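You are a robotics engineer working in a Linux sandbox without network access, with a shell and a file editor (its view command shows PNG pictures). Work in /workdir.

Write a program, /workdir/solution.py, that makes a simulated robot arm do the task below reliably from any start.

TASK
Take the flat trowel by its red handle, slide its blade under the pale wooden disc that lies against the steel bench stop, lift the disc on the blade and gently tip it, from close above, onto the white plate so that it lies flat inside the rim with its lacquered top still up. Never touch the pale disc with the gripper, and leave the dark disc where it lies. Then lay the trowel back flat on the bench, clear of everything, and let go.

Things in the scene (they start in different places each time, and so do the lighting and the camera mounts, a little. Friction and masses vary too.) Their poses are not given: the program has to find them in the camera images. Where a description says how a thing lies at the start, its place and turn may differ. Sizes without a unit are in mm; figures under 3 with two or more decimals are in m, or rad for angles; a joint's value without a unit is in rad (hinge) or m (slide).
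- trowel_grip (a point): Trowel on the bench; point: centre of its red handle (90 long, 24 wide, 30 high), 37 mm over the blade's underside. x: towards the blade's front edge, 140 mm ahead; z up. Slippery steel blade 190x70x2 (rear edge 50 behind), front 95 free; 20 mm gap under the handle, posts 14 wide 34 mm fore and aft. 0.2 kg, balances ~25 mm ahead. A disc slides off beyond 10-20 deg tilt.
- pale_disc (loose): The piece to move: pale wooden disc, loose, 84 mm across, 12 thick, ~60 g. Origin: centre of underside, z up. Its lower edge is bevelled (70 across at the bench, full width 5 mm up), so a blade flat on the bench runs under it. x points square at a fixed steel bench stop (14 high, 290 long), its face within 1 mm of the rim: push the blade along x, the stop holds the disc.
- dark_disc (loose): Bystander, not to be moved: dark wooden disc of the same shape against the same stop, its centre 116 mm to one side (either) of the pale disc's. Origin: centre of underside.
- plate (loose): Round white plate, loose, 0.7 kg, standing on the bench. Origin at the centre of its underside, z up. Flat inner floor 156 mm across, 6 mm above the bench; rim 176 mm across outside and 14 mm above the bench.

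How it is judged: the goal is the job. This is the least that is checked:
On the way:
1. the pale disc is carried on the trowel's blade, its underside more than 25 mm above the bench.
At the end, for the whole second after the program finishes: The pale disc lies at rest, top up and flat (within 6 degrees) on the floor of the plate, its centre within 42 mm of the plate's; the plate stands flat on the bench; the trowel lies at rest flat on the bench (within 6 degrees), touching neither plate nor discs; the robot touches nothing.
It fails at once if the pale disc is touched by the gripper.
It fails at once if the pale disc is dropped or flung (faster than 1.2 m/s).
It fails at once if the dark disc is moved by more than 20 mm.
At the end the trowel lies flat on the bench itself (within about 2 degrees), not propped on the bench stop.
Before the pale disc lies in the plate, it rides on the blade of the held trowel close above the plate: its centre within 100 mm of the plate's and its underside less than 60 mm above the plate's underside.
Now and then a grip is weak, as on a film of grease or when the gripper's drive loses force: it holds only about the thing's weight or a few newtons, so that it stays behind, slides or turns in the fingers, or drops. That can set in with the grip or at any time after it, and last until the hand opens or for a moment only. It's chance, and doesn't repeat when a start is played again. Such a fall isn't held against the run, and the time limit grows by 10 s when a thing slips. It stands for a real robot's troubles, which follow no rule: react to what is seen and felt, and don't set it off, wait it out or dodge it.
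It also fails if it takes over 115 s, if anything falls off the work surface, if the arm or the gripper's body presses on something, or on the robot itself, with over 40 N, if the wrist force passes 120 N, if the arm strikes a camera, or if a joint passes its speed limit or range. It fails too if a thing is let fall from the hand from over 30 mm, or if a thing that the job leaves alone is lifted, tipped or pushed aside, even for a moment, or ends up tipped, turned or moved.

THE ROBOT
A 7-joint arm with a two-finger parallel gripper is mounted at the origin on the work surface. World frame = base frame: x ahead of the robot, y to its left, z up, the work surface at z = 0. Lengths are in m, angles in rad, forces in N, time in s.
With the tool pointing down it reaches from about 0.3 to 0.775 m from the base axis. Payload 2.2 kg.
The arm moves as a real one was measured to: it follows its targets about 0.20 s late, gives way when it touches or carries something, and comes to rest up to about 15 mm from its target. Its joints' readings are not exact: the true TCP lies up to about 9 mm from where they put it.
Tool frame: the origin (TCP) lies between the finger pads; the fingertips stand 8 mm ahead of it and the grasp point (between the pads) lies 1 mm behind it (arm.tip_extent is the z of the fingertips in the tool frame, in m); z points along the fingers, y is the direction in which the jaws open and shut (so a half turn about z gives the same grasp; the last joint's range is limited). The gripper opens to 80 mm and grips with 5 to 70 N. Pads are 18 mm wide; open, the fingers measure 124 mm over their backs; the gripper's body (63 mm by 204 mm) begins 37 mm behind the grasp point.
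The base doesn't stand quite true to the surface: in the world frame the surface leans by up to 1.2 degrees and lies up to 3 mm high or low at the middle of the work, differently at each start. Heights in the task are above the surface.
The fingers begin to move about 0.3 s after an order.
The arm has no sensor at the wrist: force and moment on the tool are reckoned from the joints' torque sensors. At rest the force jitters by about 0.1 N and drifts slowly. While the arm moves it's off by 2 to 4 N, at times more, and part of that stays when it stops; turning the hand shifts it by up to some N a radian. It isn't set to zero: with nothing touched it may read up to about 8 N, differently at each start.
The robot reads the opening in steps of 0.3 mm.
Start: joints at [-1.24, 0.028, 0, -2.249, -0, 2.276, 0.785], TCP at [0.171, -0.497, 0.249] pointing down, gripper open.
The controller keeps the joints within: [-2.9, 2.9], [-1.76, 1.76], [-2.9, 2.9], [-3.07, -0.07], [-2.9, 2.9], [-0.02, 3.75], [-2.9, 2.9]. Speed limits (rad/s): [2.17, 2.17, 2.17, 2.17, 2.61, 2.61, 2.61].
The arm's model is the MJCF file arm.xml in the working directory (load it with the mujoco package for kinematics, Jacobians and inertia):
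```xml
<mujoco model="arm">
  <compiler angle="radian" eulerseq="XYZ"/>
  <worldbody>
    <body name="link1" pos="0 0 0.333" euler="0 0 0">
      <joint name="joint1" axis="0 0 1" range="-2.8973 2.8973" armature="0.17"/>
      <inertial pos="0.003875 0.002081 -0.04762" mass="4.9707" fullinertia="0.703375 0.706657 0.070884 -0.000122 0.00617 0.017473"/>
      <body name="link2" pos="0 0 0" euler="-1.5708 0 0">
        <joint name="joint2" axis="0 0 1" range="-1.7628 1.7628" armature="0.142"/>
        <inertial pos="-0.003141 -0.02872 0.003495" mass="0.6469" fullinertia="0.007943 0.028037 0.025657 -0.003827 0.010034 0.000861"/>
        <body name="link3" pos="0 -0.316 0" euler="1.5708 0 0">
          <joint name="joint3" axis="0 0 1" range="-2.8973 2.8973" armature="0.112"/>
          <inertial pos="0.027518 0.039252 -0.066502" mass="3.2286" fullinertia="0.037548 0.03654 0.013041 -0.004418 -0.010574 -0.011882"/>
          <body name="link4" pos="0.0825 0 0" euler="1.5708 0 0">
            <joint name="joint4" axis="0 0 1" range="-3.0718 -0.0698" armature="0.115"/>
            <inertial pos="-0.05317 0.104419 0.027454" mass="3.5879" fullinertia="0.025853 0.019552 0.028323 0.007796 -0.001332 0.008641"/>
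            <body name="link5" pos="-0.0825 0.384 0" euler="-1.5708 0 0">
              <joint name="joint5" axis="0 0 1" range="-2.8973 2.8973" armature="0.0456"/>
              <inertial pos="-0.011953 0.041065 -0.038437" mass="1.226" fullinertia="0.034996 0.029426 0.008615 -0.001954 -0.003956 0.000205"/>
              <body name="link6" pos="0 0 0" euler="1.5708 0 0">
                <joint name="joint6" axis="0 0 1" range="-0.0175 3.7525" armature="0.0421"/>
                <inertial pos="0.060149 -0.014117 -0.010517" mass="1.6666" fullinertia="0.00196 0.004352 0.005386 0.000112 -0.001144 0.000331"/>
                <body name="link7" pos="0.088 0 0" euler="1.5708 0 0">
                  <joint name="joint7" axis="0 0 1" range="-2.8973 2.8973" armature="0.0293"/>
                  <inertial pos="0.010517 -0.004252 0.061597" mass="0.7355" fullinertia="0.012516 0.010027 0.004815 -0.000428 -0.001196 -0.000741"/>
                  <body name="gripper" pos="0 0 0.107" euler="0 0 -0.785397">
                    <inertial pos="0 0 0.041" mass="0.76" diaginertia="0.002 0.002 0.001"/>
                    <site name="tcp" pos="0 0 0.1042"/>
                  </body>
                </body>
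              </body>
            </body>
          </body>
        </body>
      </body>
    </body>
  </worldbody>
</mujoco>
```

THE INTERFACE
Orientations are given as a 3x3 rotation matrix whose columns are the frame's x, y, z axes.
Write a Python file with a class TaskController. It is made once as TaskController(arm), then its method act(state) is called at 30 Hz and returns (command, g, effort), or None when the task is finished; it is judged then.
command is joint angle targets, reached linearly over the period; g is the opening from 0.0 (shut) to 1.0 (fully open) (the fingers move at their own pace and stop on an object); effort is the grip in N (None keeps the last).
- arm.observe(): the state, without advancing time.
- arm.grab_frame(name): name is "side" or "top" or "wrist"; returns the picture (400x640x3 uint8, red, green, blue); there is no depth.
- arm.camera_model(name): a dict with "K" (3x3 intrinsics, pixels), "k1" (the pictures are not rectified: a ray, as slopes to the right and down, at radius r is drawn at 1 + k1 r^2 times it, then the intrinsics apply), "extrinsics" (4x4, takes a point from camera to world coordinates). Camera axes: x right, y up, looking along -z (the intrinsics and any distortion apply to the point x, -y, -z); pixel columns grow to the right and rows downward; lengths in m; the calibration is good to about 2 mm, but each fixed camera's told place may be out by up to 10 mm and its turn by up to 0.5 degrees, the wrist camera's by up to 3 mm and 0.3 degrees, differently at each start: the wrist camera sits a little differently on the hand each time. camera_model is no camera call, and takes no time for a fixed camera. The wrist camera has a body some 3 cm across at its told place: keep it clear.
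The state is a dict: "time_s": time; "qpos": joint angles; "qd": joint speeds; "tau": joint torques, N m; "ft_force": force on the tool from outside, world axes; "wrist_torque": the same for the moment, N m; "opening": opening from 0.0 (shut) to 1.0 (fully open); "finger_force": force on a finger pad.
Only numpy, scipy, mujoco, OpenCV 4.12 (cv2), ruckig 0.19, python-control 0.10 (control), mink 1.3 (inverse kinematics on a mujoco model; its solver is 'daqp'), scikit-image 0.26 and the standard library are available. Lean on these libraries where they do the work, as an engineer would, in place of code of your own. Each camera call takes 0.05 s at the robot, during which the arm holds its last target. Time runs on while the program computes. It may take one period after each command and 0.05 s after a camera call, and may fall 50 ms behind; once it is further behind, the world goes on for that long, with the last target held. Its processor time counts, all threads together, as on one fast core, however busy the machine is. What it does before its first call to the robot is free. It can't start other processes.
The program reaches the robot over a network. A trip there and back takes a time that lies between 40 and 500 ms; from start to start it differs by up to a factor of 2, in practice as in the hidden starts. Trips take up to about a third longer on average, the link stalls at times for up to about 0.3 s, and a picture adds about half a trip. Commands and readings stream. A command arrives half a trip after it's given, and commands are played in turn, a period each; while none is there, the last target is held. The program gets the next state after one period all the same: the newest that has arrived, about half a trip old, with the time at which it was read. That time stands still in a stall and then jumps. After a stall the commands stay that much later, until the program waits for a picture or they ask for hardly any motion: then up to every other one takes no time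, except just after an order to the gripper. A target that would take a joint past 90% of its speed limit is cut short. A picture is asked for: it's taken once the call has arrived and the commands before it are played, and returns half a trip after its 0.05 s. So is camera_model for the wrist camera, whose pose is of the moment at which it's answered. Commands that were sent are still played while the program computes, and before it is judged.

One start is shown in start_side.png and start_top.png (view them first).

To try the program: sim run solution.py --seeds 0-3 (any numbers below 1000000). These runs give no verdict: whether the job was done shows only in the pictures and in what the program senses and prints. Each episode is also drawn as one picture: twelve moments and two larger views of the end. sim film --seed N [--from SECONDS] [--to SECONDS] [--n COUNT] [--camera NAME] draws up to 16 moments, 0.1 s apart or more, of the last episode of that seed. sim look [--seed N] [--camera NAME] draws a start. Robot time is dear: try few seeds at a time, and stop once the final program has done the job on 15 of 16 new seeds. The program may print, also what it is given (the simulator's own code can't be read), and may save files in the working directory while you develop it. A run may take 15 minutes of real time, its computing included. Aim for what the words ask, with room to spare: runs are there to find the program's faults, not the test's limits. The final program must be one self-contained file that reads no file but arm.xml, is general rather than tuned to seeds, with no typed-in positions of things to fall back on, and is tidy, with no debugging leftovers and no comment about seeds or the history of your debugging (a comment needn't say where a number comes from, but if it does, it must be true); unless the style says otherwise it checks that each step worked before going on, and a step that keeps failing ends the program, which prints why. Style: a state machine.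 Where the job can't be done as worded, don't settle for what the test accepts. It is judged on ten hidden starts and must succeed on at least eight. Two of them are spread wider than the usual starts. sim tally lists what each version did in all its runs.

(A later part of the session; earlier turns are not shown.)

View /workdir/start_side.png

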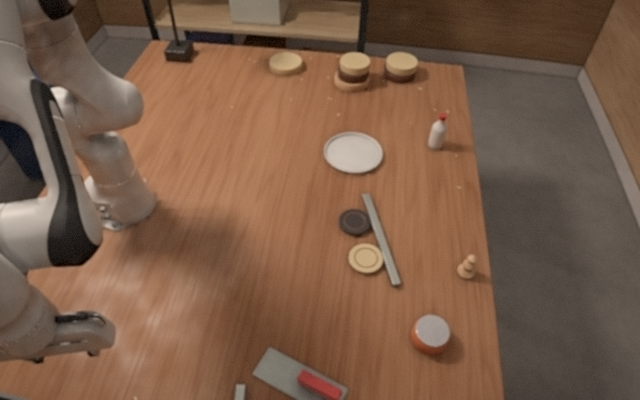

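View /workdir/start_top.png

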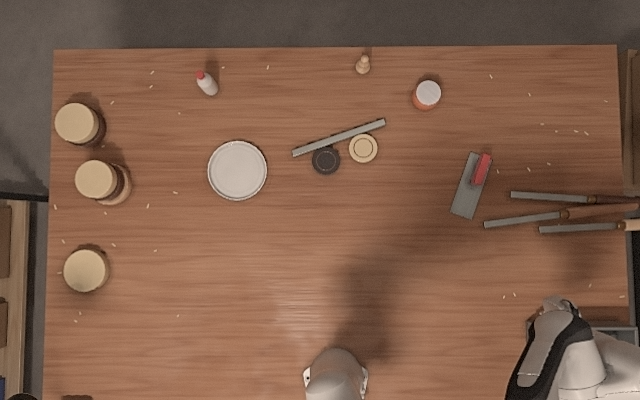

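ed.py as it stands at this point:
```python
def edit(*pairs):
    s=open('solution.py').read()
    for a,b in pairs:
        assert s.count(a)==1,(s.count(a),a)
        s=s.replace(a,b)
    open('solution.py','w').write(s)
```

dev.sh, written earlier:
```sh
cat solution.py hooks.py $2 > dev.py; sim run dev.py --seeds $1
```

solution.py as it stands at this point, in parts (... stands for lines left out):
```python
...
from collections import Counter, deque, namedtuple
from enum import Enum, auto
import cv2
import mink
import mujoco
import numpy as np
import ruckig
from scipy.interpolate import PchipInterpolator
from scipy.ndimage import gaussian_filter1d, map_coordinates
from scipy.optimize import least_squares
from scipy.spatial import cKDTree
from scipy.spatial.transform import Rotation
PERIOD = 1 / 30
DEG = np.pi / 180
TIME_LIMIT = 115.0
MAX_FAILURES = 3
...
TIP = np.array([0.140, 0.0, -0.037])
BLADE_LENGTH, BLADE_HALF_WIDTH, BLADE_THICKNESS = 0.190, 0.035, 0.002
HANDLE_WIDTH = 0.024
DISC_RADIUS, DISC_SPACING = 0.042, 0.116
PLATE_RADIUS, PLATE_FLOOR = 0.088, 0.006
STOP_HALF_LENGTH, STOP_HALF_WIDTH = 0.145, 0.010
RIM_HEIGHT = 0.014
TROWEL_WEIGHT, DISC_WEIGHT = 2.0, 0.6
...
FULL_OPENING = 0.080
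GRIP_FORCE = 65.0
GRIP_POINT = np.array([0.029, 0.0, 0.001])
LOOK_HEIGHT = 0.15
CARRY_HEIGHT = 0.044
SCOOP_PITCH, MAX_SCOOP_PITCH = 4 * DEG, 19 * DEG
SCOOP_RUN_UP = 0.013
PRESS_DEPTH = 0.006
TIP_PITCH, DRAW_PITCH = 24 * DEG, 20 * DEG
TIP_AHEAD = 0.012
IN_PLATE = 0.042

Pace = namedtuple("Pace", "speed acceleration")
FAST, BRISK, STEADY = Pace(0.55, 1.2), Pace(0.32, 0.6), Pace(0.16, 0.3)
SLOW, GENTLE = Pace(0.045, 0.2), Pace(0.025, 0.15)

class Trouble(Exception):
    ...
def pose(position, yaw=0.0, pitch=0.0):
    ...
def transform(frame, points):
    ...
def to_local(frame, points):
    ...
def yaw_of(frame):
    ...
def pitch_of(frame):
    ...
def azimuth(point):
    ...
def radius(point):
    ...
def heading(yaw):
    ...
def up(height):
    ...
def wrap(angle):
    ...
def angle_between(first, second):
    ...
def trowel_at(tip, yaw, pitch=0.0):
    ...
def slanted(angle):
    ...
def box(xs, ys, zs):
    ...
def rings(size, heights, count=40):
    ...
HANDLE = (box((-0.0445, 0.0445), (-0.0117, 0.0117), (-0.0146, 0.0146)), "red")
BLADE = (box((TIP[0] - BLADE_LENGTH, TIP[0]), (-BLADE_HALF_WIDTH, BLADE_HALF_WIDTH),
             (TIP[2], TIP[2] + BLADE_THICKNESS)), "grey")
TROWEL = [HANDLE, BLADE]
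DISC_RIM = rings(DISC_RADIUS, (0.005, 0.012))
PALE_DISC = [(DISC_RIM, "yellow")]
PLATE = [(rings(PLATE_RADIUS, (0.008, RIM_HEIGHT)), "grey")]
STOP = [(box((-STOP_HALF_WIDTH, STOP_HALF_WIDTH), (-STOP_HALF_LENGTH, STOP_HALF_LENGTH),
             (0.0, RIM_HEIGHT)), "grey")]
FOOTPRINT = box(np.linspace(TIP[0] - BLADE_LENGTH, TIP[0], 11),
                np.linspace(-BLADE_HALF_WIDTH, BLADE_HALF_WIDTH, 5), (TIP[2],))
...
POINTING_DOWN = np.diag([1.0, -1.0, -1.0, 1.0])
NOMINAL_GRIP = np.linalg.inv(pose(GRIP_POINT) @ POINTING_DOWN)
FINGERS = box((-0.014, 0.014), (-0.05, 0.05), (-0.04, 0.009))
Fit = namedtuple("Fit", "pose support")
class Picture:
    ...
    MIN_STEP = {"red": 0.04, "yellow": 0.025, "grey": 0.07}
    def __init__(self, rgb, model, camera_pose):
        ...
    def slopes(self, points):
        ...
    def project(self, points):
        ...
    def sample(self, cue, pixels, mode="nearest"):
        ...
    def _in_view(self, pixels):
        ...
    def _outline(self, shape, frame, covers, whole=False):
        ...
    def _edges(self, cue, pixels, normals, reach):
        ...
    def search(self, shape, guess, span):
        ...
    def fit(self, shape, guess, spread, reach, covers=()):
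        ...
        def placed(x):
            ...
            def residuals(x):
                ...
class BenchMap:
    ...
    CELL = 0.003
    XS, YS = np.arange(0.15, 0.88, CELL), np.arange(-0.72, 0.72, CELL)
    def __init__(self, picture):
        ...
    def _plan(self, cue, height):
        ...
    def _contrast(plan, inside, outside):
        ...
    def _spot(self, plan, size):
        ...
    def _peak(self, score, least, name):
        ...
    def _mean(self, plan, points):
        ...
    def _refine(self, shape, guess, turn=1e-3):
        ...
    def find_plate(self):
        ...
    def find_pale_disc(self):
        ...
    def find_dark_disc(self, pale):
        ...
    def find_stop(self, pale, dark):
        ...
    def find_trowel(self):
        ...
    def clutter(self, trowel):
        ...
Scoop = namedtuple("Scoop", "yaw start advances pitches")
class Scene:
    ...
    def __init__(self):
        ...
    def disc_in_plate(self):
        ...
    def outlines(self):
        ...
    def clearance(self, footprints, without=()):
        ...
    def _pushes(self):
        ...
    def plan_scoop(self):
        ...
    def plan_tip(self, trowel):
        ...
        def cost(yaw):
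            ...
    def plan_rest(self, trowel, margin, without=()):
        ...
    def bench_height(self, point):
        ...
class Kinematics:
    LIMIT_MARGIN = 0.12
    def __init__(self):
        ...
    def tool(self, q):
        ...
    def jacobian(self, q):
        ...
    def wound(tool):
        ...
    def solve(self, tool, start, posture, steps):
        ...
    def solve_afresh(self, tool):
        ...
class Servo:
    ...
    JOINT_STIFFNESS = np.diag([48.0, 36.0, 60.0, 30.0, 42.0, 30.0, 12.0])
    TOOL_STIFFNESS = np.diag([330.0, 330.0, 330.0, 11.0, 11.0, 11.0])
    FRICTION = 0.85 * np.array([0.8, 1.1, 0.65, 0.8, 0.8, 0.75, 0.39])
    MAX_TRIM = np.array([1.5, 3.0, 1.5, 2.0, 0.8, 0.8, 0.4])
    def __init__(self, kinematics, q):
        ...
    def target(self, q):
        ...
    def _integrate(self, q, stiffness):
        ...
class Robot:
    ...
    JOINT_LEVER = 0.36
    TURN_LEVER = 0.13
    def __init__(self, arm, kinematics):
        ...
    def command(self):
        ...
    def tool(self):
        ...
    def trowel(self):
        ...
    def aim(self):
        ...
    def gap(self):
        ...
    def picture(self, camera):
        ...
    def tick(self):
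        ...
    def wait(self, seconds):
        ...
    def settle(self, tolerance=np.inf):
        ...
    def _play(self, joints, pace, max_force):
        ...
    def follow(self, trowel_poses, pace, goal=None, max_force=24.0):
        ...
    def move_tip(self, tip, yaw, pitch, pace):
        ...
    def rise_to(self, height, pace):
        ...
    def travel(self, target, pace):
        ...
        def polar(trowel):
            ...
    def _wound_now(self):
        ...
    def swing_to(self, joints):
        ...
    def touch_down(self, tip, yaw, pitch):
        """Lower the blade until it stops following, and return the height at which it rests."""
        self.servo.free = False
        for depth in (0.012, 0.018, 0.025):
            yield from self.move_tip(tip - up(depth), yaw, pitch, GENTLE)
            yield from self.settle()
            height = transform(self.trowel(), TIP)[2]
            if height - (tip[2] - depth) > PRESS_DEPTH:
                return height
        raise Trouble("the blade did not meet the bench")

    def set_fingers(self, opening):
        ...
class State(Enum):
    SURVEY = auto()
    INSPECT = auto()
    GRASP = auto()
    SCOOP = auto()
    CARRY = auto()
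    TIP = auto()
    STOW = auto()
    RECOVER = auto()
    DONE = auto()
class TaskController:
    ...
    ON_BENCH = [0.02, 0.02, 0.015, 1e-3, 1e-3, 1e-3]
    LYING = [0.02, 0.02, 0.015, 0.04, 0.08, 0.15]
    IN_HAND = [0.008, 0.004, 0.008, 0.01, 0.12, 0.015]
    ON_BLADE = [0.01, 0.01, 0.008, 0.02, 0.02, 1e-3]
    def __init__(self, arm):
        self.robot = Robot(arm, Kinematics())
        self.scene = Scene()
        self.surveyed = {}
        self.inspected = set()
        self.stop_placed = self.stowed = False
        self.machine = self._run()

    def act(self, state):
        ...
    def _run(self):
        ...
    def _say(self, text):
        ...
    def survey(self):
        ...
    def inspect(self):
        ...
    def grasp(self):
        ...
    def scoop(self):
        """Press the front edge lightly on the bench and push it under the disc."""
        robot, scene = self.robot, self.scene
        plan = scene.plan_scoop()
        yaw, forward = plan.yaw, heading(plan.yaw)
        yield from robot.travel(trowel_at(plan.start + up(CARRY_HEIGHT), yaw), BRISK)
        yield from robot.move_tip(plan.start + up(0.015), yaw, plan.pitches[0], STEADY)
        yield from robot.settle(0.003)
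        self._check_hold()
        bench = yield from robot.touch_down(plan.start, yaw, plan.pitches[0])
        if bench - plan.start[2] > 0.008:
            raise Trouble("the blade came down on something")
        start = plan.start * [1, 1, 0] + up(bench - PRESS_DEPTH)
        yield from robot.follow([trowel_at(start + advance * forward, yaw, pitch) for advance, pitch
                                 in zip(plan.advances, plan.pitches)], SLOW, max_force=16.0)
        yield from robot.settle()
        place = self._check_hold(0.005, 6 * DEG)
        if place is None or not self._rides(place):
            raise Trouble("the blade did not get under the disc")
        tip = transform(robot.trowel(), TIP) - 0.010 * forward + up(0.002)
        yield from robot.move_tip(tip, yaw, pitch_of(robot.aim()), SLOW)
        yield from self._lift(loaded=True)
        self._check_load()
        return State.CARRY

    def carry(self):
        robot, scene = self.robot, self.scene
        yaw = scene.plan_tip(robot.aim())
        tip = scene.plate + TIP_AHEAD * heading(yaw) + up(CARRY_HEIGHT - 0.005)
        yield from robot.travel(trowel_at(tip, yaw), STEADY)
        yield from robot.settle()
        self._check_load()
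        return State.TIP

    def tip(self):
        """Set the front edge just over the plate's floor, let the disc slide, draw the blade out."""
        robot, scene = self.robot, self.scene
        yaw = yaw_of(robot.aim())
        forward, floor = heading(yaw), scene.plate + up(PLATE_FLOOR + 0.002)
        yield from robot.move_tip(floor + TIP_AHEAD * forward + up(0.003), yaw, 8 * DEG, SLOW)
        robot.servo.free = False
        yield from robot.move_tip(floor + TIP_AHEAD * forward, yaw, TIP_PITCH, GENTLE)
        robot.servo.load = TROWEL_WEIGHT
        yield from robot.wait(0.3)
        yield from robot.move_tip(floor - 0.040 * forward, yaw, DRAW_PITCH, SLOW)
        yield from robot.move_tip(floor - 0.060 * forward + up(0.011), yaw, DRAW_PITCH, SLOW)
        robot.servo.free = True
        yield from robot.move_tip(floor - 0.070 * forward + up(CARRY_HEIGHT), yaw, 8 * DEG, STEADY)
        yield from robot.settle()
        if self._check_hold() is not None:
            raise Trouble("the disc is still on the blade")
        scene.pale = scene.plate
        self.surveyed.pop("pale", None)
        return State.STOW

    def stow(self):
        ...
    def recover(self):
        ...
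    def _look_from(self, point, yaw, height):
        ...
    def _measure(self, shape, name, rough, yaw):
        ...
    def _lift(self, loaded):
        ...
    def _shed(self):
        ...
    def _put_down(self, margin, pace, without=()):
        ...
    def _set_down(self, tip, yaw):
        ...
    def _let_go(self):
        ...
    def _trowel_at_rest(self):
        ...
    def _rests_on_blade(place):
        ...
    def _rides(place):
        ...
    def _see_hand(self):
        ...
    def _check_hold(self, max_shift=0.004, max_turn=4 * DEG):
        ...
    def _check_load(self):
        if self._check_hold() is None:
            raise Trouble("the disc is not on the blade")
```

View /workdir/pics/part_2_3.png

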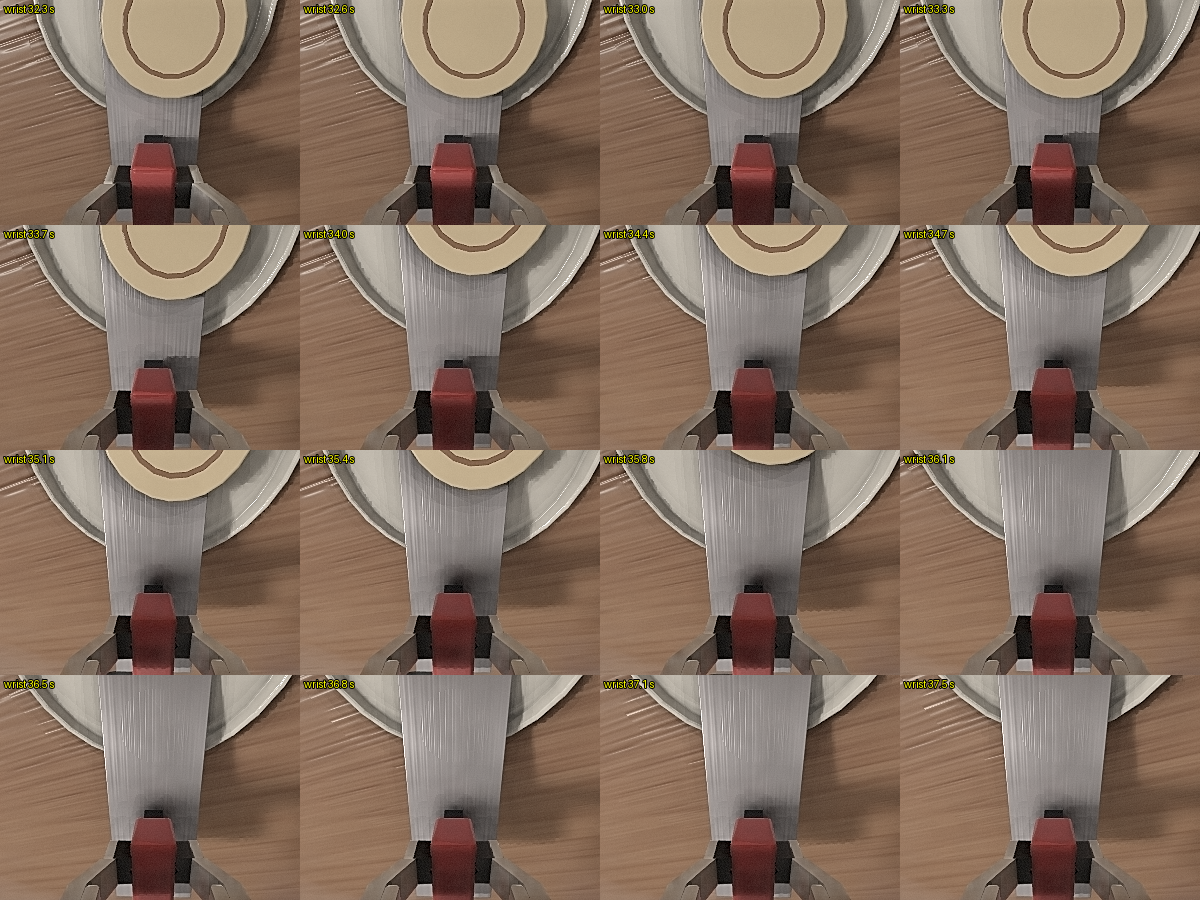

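```bash
cd /workdir; for k in 0 1 2 3; do a=$(python -c "print(34.6+$k*.8)"); b=$(python -c "print(35.2+$k*.8)"); sim film --seed 3 --from $a --to $b --n 4 --camera side; done; python -c "
import cv2
print(cv2.imread('pics/part_3_3.png').shape)"
```

```text
picture: /workdir/pics/part_3_3.png
picture: /workdir/pics/part_4_3.png
picture: /workdir/pics/part_5_3.png
picture: /workdir/pics/part_6_3.png
(900, 1200, 3)
```

View /workdir/pics/part_4_3.png

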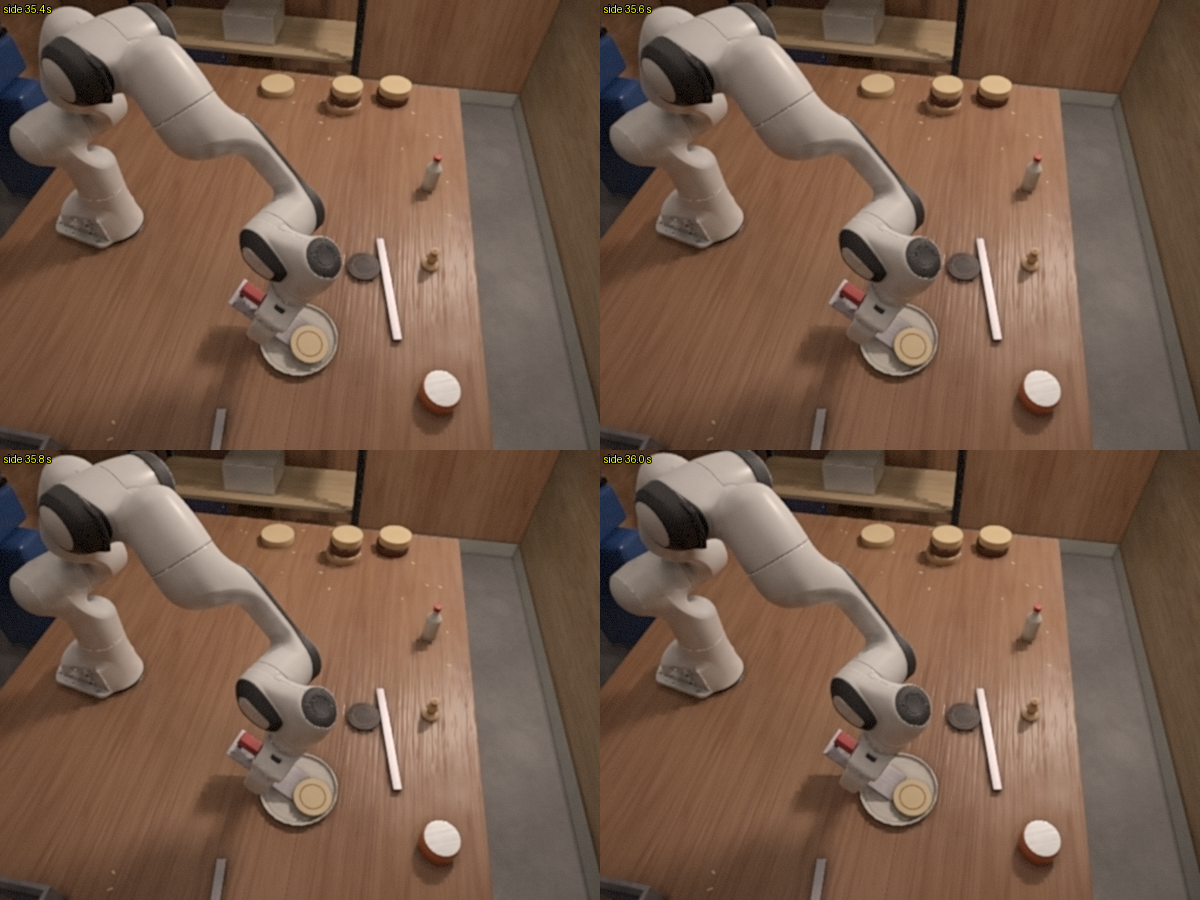

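```bash
cd /workdir; cat > t_tip.py <<'E'
import numpy as np,mujoco,itertools
from multiprocessing import Pool
v=' '.join('%.4f %.4f %.4f'%(r*np.cos(a),r*np.sin(a),z) for r,z in ((.035,0),(.042,.005),(.042,.012)) for a in np.arange(24)*np.pi/12+.1)
def model(mb,mp):
    rim=''.join(f'<geom type="box" size=".005 .013 .004" pos="{.083*np.cos(a)} {.083*np.sin(a)} .004" euler="0 0 {a}" friction="{mp}"/>' for a in np.arange(20)*np.pi/10)
    return mujoco.MjModel.from_xml_string(f'''<mujoco><compiler angle="radian"/><option timestep=".002" cone="elliptic" impratio="10" integrator="implicitfast"/><default><geom solref=".005 1"/></default><asset><mesh name="d" vertex="{v}"/></asset><worldbody><geom type="plane" size="1 1 1" friction="{mp}"/>{rim}
<body gravcomp="1"><joint name="x" type="slide" axis="1 0 0"/><joint name="z" type="slide" axis="0 0 1"/><joint name="p" axis="0 1 0" armature=".05"/><geom type="box" size=".095 .035 .001" pos="-.095 0 .001" mass="2" friction="{mb}"/></body>
<body><freejoint/><geom type="mesh" mesh="d" mass=".06" friction=".01"/></body></worldbody><actuator><position joint="x" kp="800" kv="80"/><position joint="z" kp="800" kv="80"/><position joint="p" kp="40" kv="3"/></actuator></mujoco>''')
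def run(a):
    way,mb,mp,dz,x0=a; m=model(mb,mp); d=mujoco.MjData(m); W=np.array(way,float); W[:,1:3]/=1e3; W[:,2]+=dz/1e3; W[:,3]*=np.pi/180
    d.qpos[:3]=W[0,1:]; d.qpos[3:6]=W[0,1]+x0/1e3,.005,W[0,2]+.002; T=np.cumsum(W[:,0]); vm=0; rim=0
    while d.time<T[-1]+.5:
        d.ctrl[:]=[np.interp(d.time,T,W[:,k]) for k in (1,2,3)]; mujoco.mj_step(m,d); vm=max(vm,np.linalg.norm(d.qvel[3:6]))
        if d.ncon: g=d.contact.geom; rim+=((g.max(1)==21)&(g.min(1)>0)).any()
    return (d.qpos[3]*1e3 if d.qpos[5]<.001 else 999),vm,rim
plans={
'now':[(0,12,33,0),(.8,12,5,8),(2.2,12,2,24),(.3,12,2,24),(1.4,-40,2,20),(.7,-60,13,20),(.8,-70,46,8)],
'A':[(0,-5,33,0),(.8,-5,5,8),(2.,-5,2,22),(.3,-5,2,22),(1.,-42,2,20),(.7,-62,11,22),(.8,-80,46,12)],
'B':[(0,5,33,0),(.8,5,3,8),(2.,5,0,22),(.3,5,0,22),(1.2,-42,0,19),(.7,-62,10,22),(.8,-80,46,12)],
'C':[(0,15,33,0),(.8,15,3,8),(1.,15,1,15),(2.,-42,0,24),(.7,-62,10,24),(.8,-80,46,12)],
'D':[(0,8,33,0),(.8,8,3,8),(1.,8,1,15),(1.,-5,0,22),(1.,-42,0,23),(.7,-62,9,24),(.8,-80,46,12)],
}
P=Pool(4)
for n,w in plans.items():
    print(n)
    for mb in (.18,.27,.36):
        A=[(w,mb,mp,dz,x0) for mp in (.15,.25,.45) for dz in (-2,2,6) for x0 in (-40,-24)]; r=np.array(P.map(run,A))
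        print(' ',mb,' '.join('%4.0f'%x for x in r[:,0]),'v %.2f'%r[:,1].max(),'rim',(r[:,2]>0).sum())
E
time python t_tip.py
```

```text
now
  0.18   36   36   36   36   36   36    2   -1   29   22   36   36   -4   -4   14   12   28   27 v 0.24 rim 0
  0.27   -1   -1   29   14   36   35   -4   -4   13    7   31   23  -12  -10    2    1   15   12 v 0.22 rim 0
  0.36   -3   -2   13    3   33   18   -8   -5    3   -1   16   12  -14   -9   -4   -5    5    4 v 0.22 rim 0
A
  0.18   32   25   36   36   36   36  -10  -13   11    6   33   24  -19  -19   -3   -4   11   10 v 0.25 rim 0
  0.27  -14  -16    9   -4   36   17  -19  -18   -4   -9   11    5  -28  -26  -16  -17   -4   -5 v 0.33 rim 0
  0.36  -17  -16   -7  -13    8    0  -21  -19  -14  -16   -1   -5  -29  -26  -22  -23  -10  -13 v 0.34 rim 0
B
  0.18   35   28   36   36   36   36   -9  -10    7    3   34   27  -16  -16   -3   -4   16   14 v 0.24 rim 0
  0.27   -8   -8    3   -3   34   15  -12  -11   -4   -6   13    7  -20  -17  -13  -13    0   -1 v 0.19 rim 0
  0.36  -11  -10   -5   -8    9    2  -15  -12  -10  -11    0   -2  -21  -16  -17  -17   -7   -8 v 0.21 rim 0
C
  0.18   13   11   34   21   36   36   -3   -5   15   11   36   34   -8   -7    6    6   24   23 v 0.22 rim 0
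  0.27  -10   -4   -4    0    9    9  -13   -5   -8   -2    2    5  -19   -7  -15   -8   -6   -2 v 0.20 rim 0
  0.36  -31   -4  -28  -20  -21  -20  -34   -6  -32  -24  -27  -25  999   -7  999  -33  999  -36 v 0.49 rim 0
D
  0.18   25   21   36   30   36   36   -9  -10    7    3   32   26  -14  -14   -1   -2   16   15 v 0.22 rim 0
  0.27  -10   -9   -2   -4   23    9  -14  -10   -9   -7    7    3  -21  -14  -17  -13   -4   -4 v 0.20 rim 0
  0.36  -19  -10  -16  -13   -6   -8  -22  -11  -20  -15  -12  -11  -30  -14  -29  -21  -21  -19 v 0.36 rim 0

real	0m7.512s
user	0m22.738s
sys	0m0.119s
```

```bash
cd /workdir; python - <<'E'
from ed import edit
s=open('solution.py').read()
a=s.index('        """Set the front edge just over'); b=s.index('        yield from robot.settle()\n        if self._check_hold() is not None')
edit((s[a:b],'''        """Rest the front edge on the plate's floor, let the disc slide down, draw the blade out."""
        robot, scene = self.robot, self.scene
        yaw = yaw_of(robot.aim())
        forward, aside = heading(yaw), heading(yaw + np.pi / 2)
        floor = scene.plate + up(PLATE_FLOOR) - 0.5 * self.load_place[1] * aside
        yield from robot.move_tip(floor + TIP_AHEAD * forward + up(0.010), yaw, LAND_PITCH, SLOW)
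        floor[2] = yield from robot.touch_down(floor + TIP_AHEAD * forward, yaw, LAND_PITCH)
        floor[2] -= PRESS_DEPTH / 2
        yield from robot.move_tip(floor + TIP_AHEAD * forward, yaw, LAND_PITCH, SLOW)
        yield from robot.move_tip(floor + TIP_AHEAD * forward, yaw, TIP_PITCH, GENTLE)
        robot.servo.load = TROWEL_WEIGHT
        yield from robot.wait(0.3)
        yield from robot.move_tip(floor - 0.042 * forward, yaw, DRAW_PITCH, SLOW)
        yield from robot.move_tip(floor - 0.062 * forward + up(0.014), yaw, TIP_PITCH, SLOW)
        robot.servo.free = True
        yield from robot.move_tip(floor - 0.075 * forward + up(CARRY_HEIGHT), yaw, LAND_PITCH, STEADY)
'''),
('TIP_PITCH, DRAW_PITCH = 24 * DEG, 20 * DEG\nTIP_AHEAD = 0.012','LAND_PITCH, TIP_PITCH, DRAW_PITCH = 10 * DEG, 23 * DEG, 20 * DEG\nTIP_AHEAD = 0.008'),
('''        if self._check_hold() is None:
            raise Trouble("the disc is not''','''        self.load_place = self._check_hold()
        if self.load_place is None:
            raise Trouble("the disc is not'''),
('''        self.stop_placed = self.stowed = False
''','''        self.stop_placed = self.stowed = False
        self.load_place = None
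'''),
('(0.012, 0.018, 0.025)','(0.011, 0.017, 0.024)'),
('''> PRESS_DEPTH:
                return height''','''> 0.005:
                return height'''),
)
E
for s in 18 12 11; do sh dev.sh $s; python show.py; cp m.png m$s.png; cp p.png p$s.png; done
```

```text
seed 18: ran (54.68 s, 1.1 s of it while the program computed)
  peaks (forces smoothed over 0.04 s; joint_speed as a share of its limit): {'wrist_N': 6.37, 'joint_speed': 0.59}
  printed:
       0.2 s  SURVEY
       0.7 s  INSPECT
       7.1 s  GRASP
      16.6 s  SCOOP
      30.0 s  CARRY
      33.3 s  TIP
      43.3 s  STOW
      49.6 s  SURVEY
      52.9 s  the disc lies 8 mm from the plate's centre
      52.9 s  done: the disc lies in the plate and the trowel on the bench
    d/run_9225996995.pkl lag 0.48
seed 18 drawn, picture: /workdir/pics/film_4_18.png
1 run
1 t4.7 grey [413.6 235.7   6.7] [ 0. -0.  0.] [1.0]
2 t7.1 disc [603.4 127.4  16.3] [ 0. -0.  0.] [0.96]
3 t9.9 trowel [ 637.2 -191.6   48.9] [-91.   -1.3   1.6] [0.96, 1.0]
4 t14.6 trowel in hand [-3.6 -1.5 -1.5] [ 0.9 -1.4  0.5] [0.96, 1.0]
5 t16.6 trowel in hand [-3.4 -1.5 -1.1] [ 1.1 -1.2  0.4] [0.96, 1.0]
6 t21.6 trowel in hand [-4.1 -1.6 -2.4] [ 1.4 -1.7  0.4] [0.95, 0.73]
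7 t27.1 disc in hand [ 97.  -10.7 -33. ] [ 1.2 -2.1  0.4] [1.0]
7 t27.1 trowel in hand [-3.5 -1.3 -2. ] [ 1.6 -2.5  0.1] [0.96, 1.0]
8 t30.0 disc in hand [ 96.2 -10.9 -34. ] [ 1.2 -2.7  0.1] [1.0]
8 t30.0 trowel in hand [-3.8 -1.2 -1.9] [ 1.6 -2.1 -0.1] [0.95, 1.0]
9 t33.3 disc in hand [ 96.2 -10.7 -34.8] [ 1.2 -1.6 -0.1] [1.0]
9 t33.3 trowel in hand [-3.9 -1.2 -2.5] [ 1.6 -2.8  0. ] [0.95, 0.47]
10 t43.3 trowel in hand [-4.  -1.5 -1.9] [ 1.5 -1.3  0.4] [0.95, 1.0]
seed 12: ran (53.77 s, 1.08 s of it while the program computed)
  peaks (forces smoothed over 0.04 s; joint_speed as a share of its limit): {'wrist_N': 9.79, 'joint_speed': 0.59}
  printed:
       0.1 s  SURVEY
       0.5 s  INSPECT
       7.3 s  GRASP
      16.4 s  SCOOP
      29.4 s  CARRY
      33.3 s  TIP
      43.1 s  STOW
      49.1 s  SURVEY
      52.0 s  the disc lies 10 mm from the plate's centre
      52.0 s  done: the disc lies in the plate and the trowel on the bench
    d/run_9226027864.pkl lag 0.41
seed 12 drawn, picture: /workdir/pics/film_5_12.png
1 run
1 t4.9 grey [628.3 349.9   8.1] [-0. -0. -0.] [1.0]
2 t7.3 disc [560.2  -9.3  15.1] [-0. -0. -0.] [0.99]
3 t10.5 trowel [ 491.3 -439.7   52.3] [93.1  2.  -1.2] [0.92, 1.0]
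4 t14.6 trowel in hand [ 0.6 -1.1 -1.7] [-0.6  0.9  0. ] [0.7, 1.0]
5 t16.4 trowel in hand [ 0.2 -1.  -2.2] [-0.8  1.   0.1] [0.72, 1.0]
6 t21.2 trowel in hand [ 0.9 -1.2 -0.9] [-0.6  1.3  0.1] [0.75, 1.0]
7 t26.6 disc in hand [ 99.4  -3.9 -36.5] [-0.6  1.2  0.1] [0.95]
7 t26.6 trowel in hand [ 1.  -1.1 -1.7] [-0.7 -0.5 -0.1] [0.93, 1.0]
8 t29.4 disc in hand [ 98.3  -3.8 -37.9] [-0.8  0.  -0.1] [1.0]
8 t29.4 trowel in hand [ 0.7 -1.  -2.5] [-0.6 -0.8 -0.2] [0.87, 1.0]
9 t33.3 disc in hand [ 98.1  -4.1 -39.3] [-0.6  0.7 -0.2] [1.0]
9 t33.3 trowel in hand [ 0.5 -1.2 -2.7] [-0.6 -1.3  0.1] [0.89, 0.9]
10 t43.1 trowel in hand [ 1.  -1.3 -0.9] [-0.6  1.4  0.2] [0.83, 1.0]
seed 11: ran (61.11 s, 1.1 s of it while the program computed)
  peaks (forces smoothed over 0.04 s; joint_speed as a share of its limit): {'wrist_N': 7.39, 'joint_speed': 0.58}
  printed:
       0.2 s  SURVEY
       0.9 s  INSPECT
       8.9 s  GRASP
      19.9 s  SCOOP
      34.5 s  CARRY
      39.1 s  TIP
      49.4 s  STOW
      55.9 s  SURVEY
      59.2 s  the disc lies 13 mm from the plate's centre
      59.2 s  done: the disc lies in the plate and the trowel on the bench
    d/run_9226062352.pkl lag 0.63
seed 11 drawn, picture: /workdir/pics/film_6_11.png
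1 run
1 t5.9 grey [509.2 416.5   0.5] [ 0. -0. -0.] [1.0]
2 t8.9 disc [558.  -12.2   7.8] [ 0. -0.  0.] [0.99]
3 t12.0 trowel [ 520.3 -406.1   42.3] [-127.9   -1.     1.5] [0.98, 0.88]
4 t17.4 trowel in hand [-2.2 -1.6 -1.4] [ 0.8 -1.7  0.3] [0.91, 0.85]
5 t19.9 trowel in hand [-1.8 -1.7 -0.6] [ 1.2 -1.2  0.3] [0.95, 0.91]
6 t25.4 trowel in hand [-1.9 -1.8 -0.8] [ 1.3 -1.4  0.3] [0.95, 1.0]
7 t31.4 disc in hand [ 98.8  -2.5 -31.9] [ 1.4 -1.6  0.3] [1.0]
7 t31.4 trowel in hand [-2.2 -1.6 -2.9] [ 1.2 -5.   0.2] [0.93, 1.0]
8 t34.5 disc in hand [ 97.7  -2.6 -33.5] [ 1.5 -3.1  0.2] [1.0]
8 t34.5 trowel in hand [-2.5 -1.7 -3.2] [ 1.3 -4.7  0.2] [0.95, 1.0]
9 t39.1 disc in hand [ 97.3  -2.9 -34.4] [ 1.1 -1.7  0.2] [0.99]
9 t39.1 trowel in hand [-2.2 -1.6 -2.2] [ 1.2 -3.6  0.1] [0.96, 0.94]
10 t49.4 trowel in hand [-1.9 -1.8 -0.7] [ 1.1 -1.3  0.3] [0.98, 1.0]
```

View /workdir/m18.png

View /workdir/p18.png

View /workdir/m12.png

View /workdir/pics/film_6_11.png

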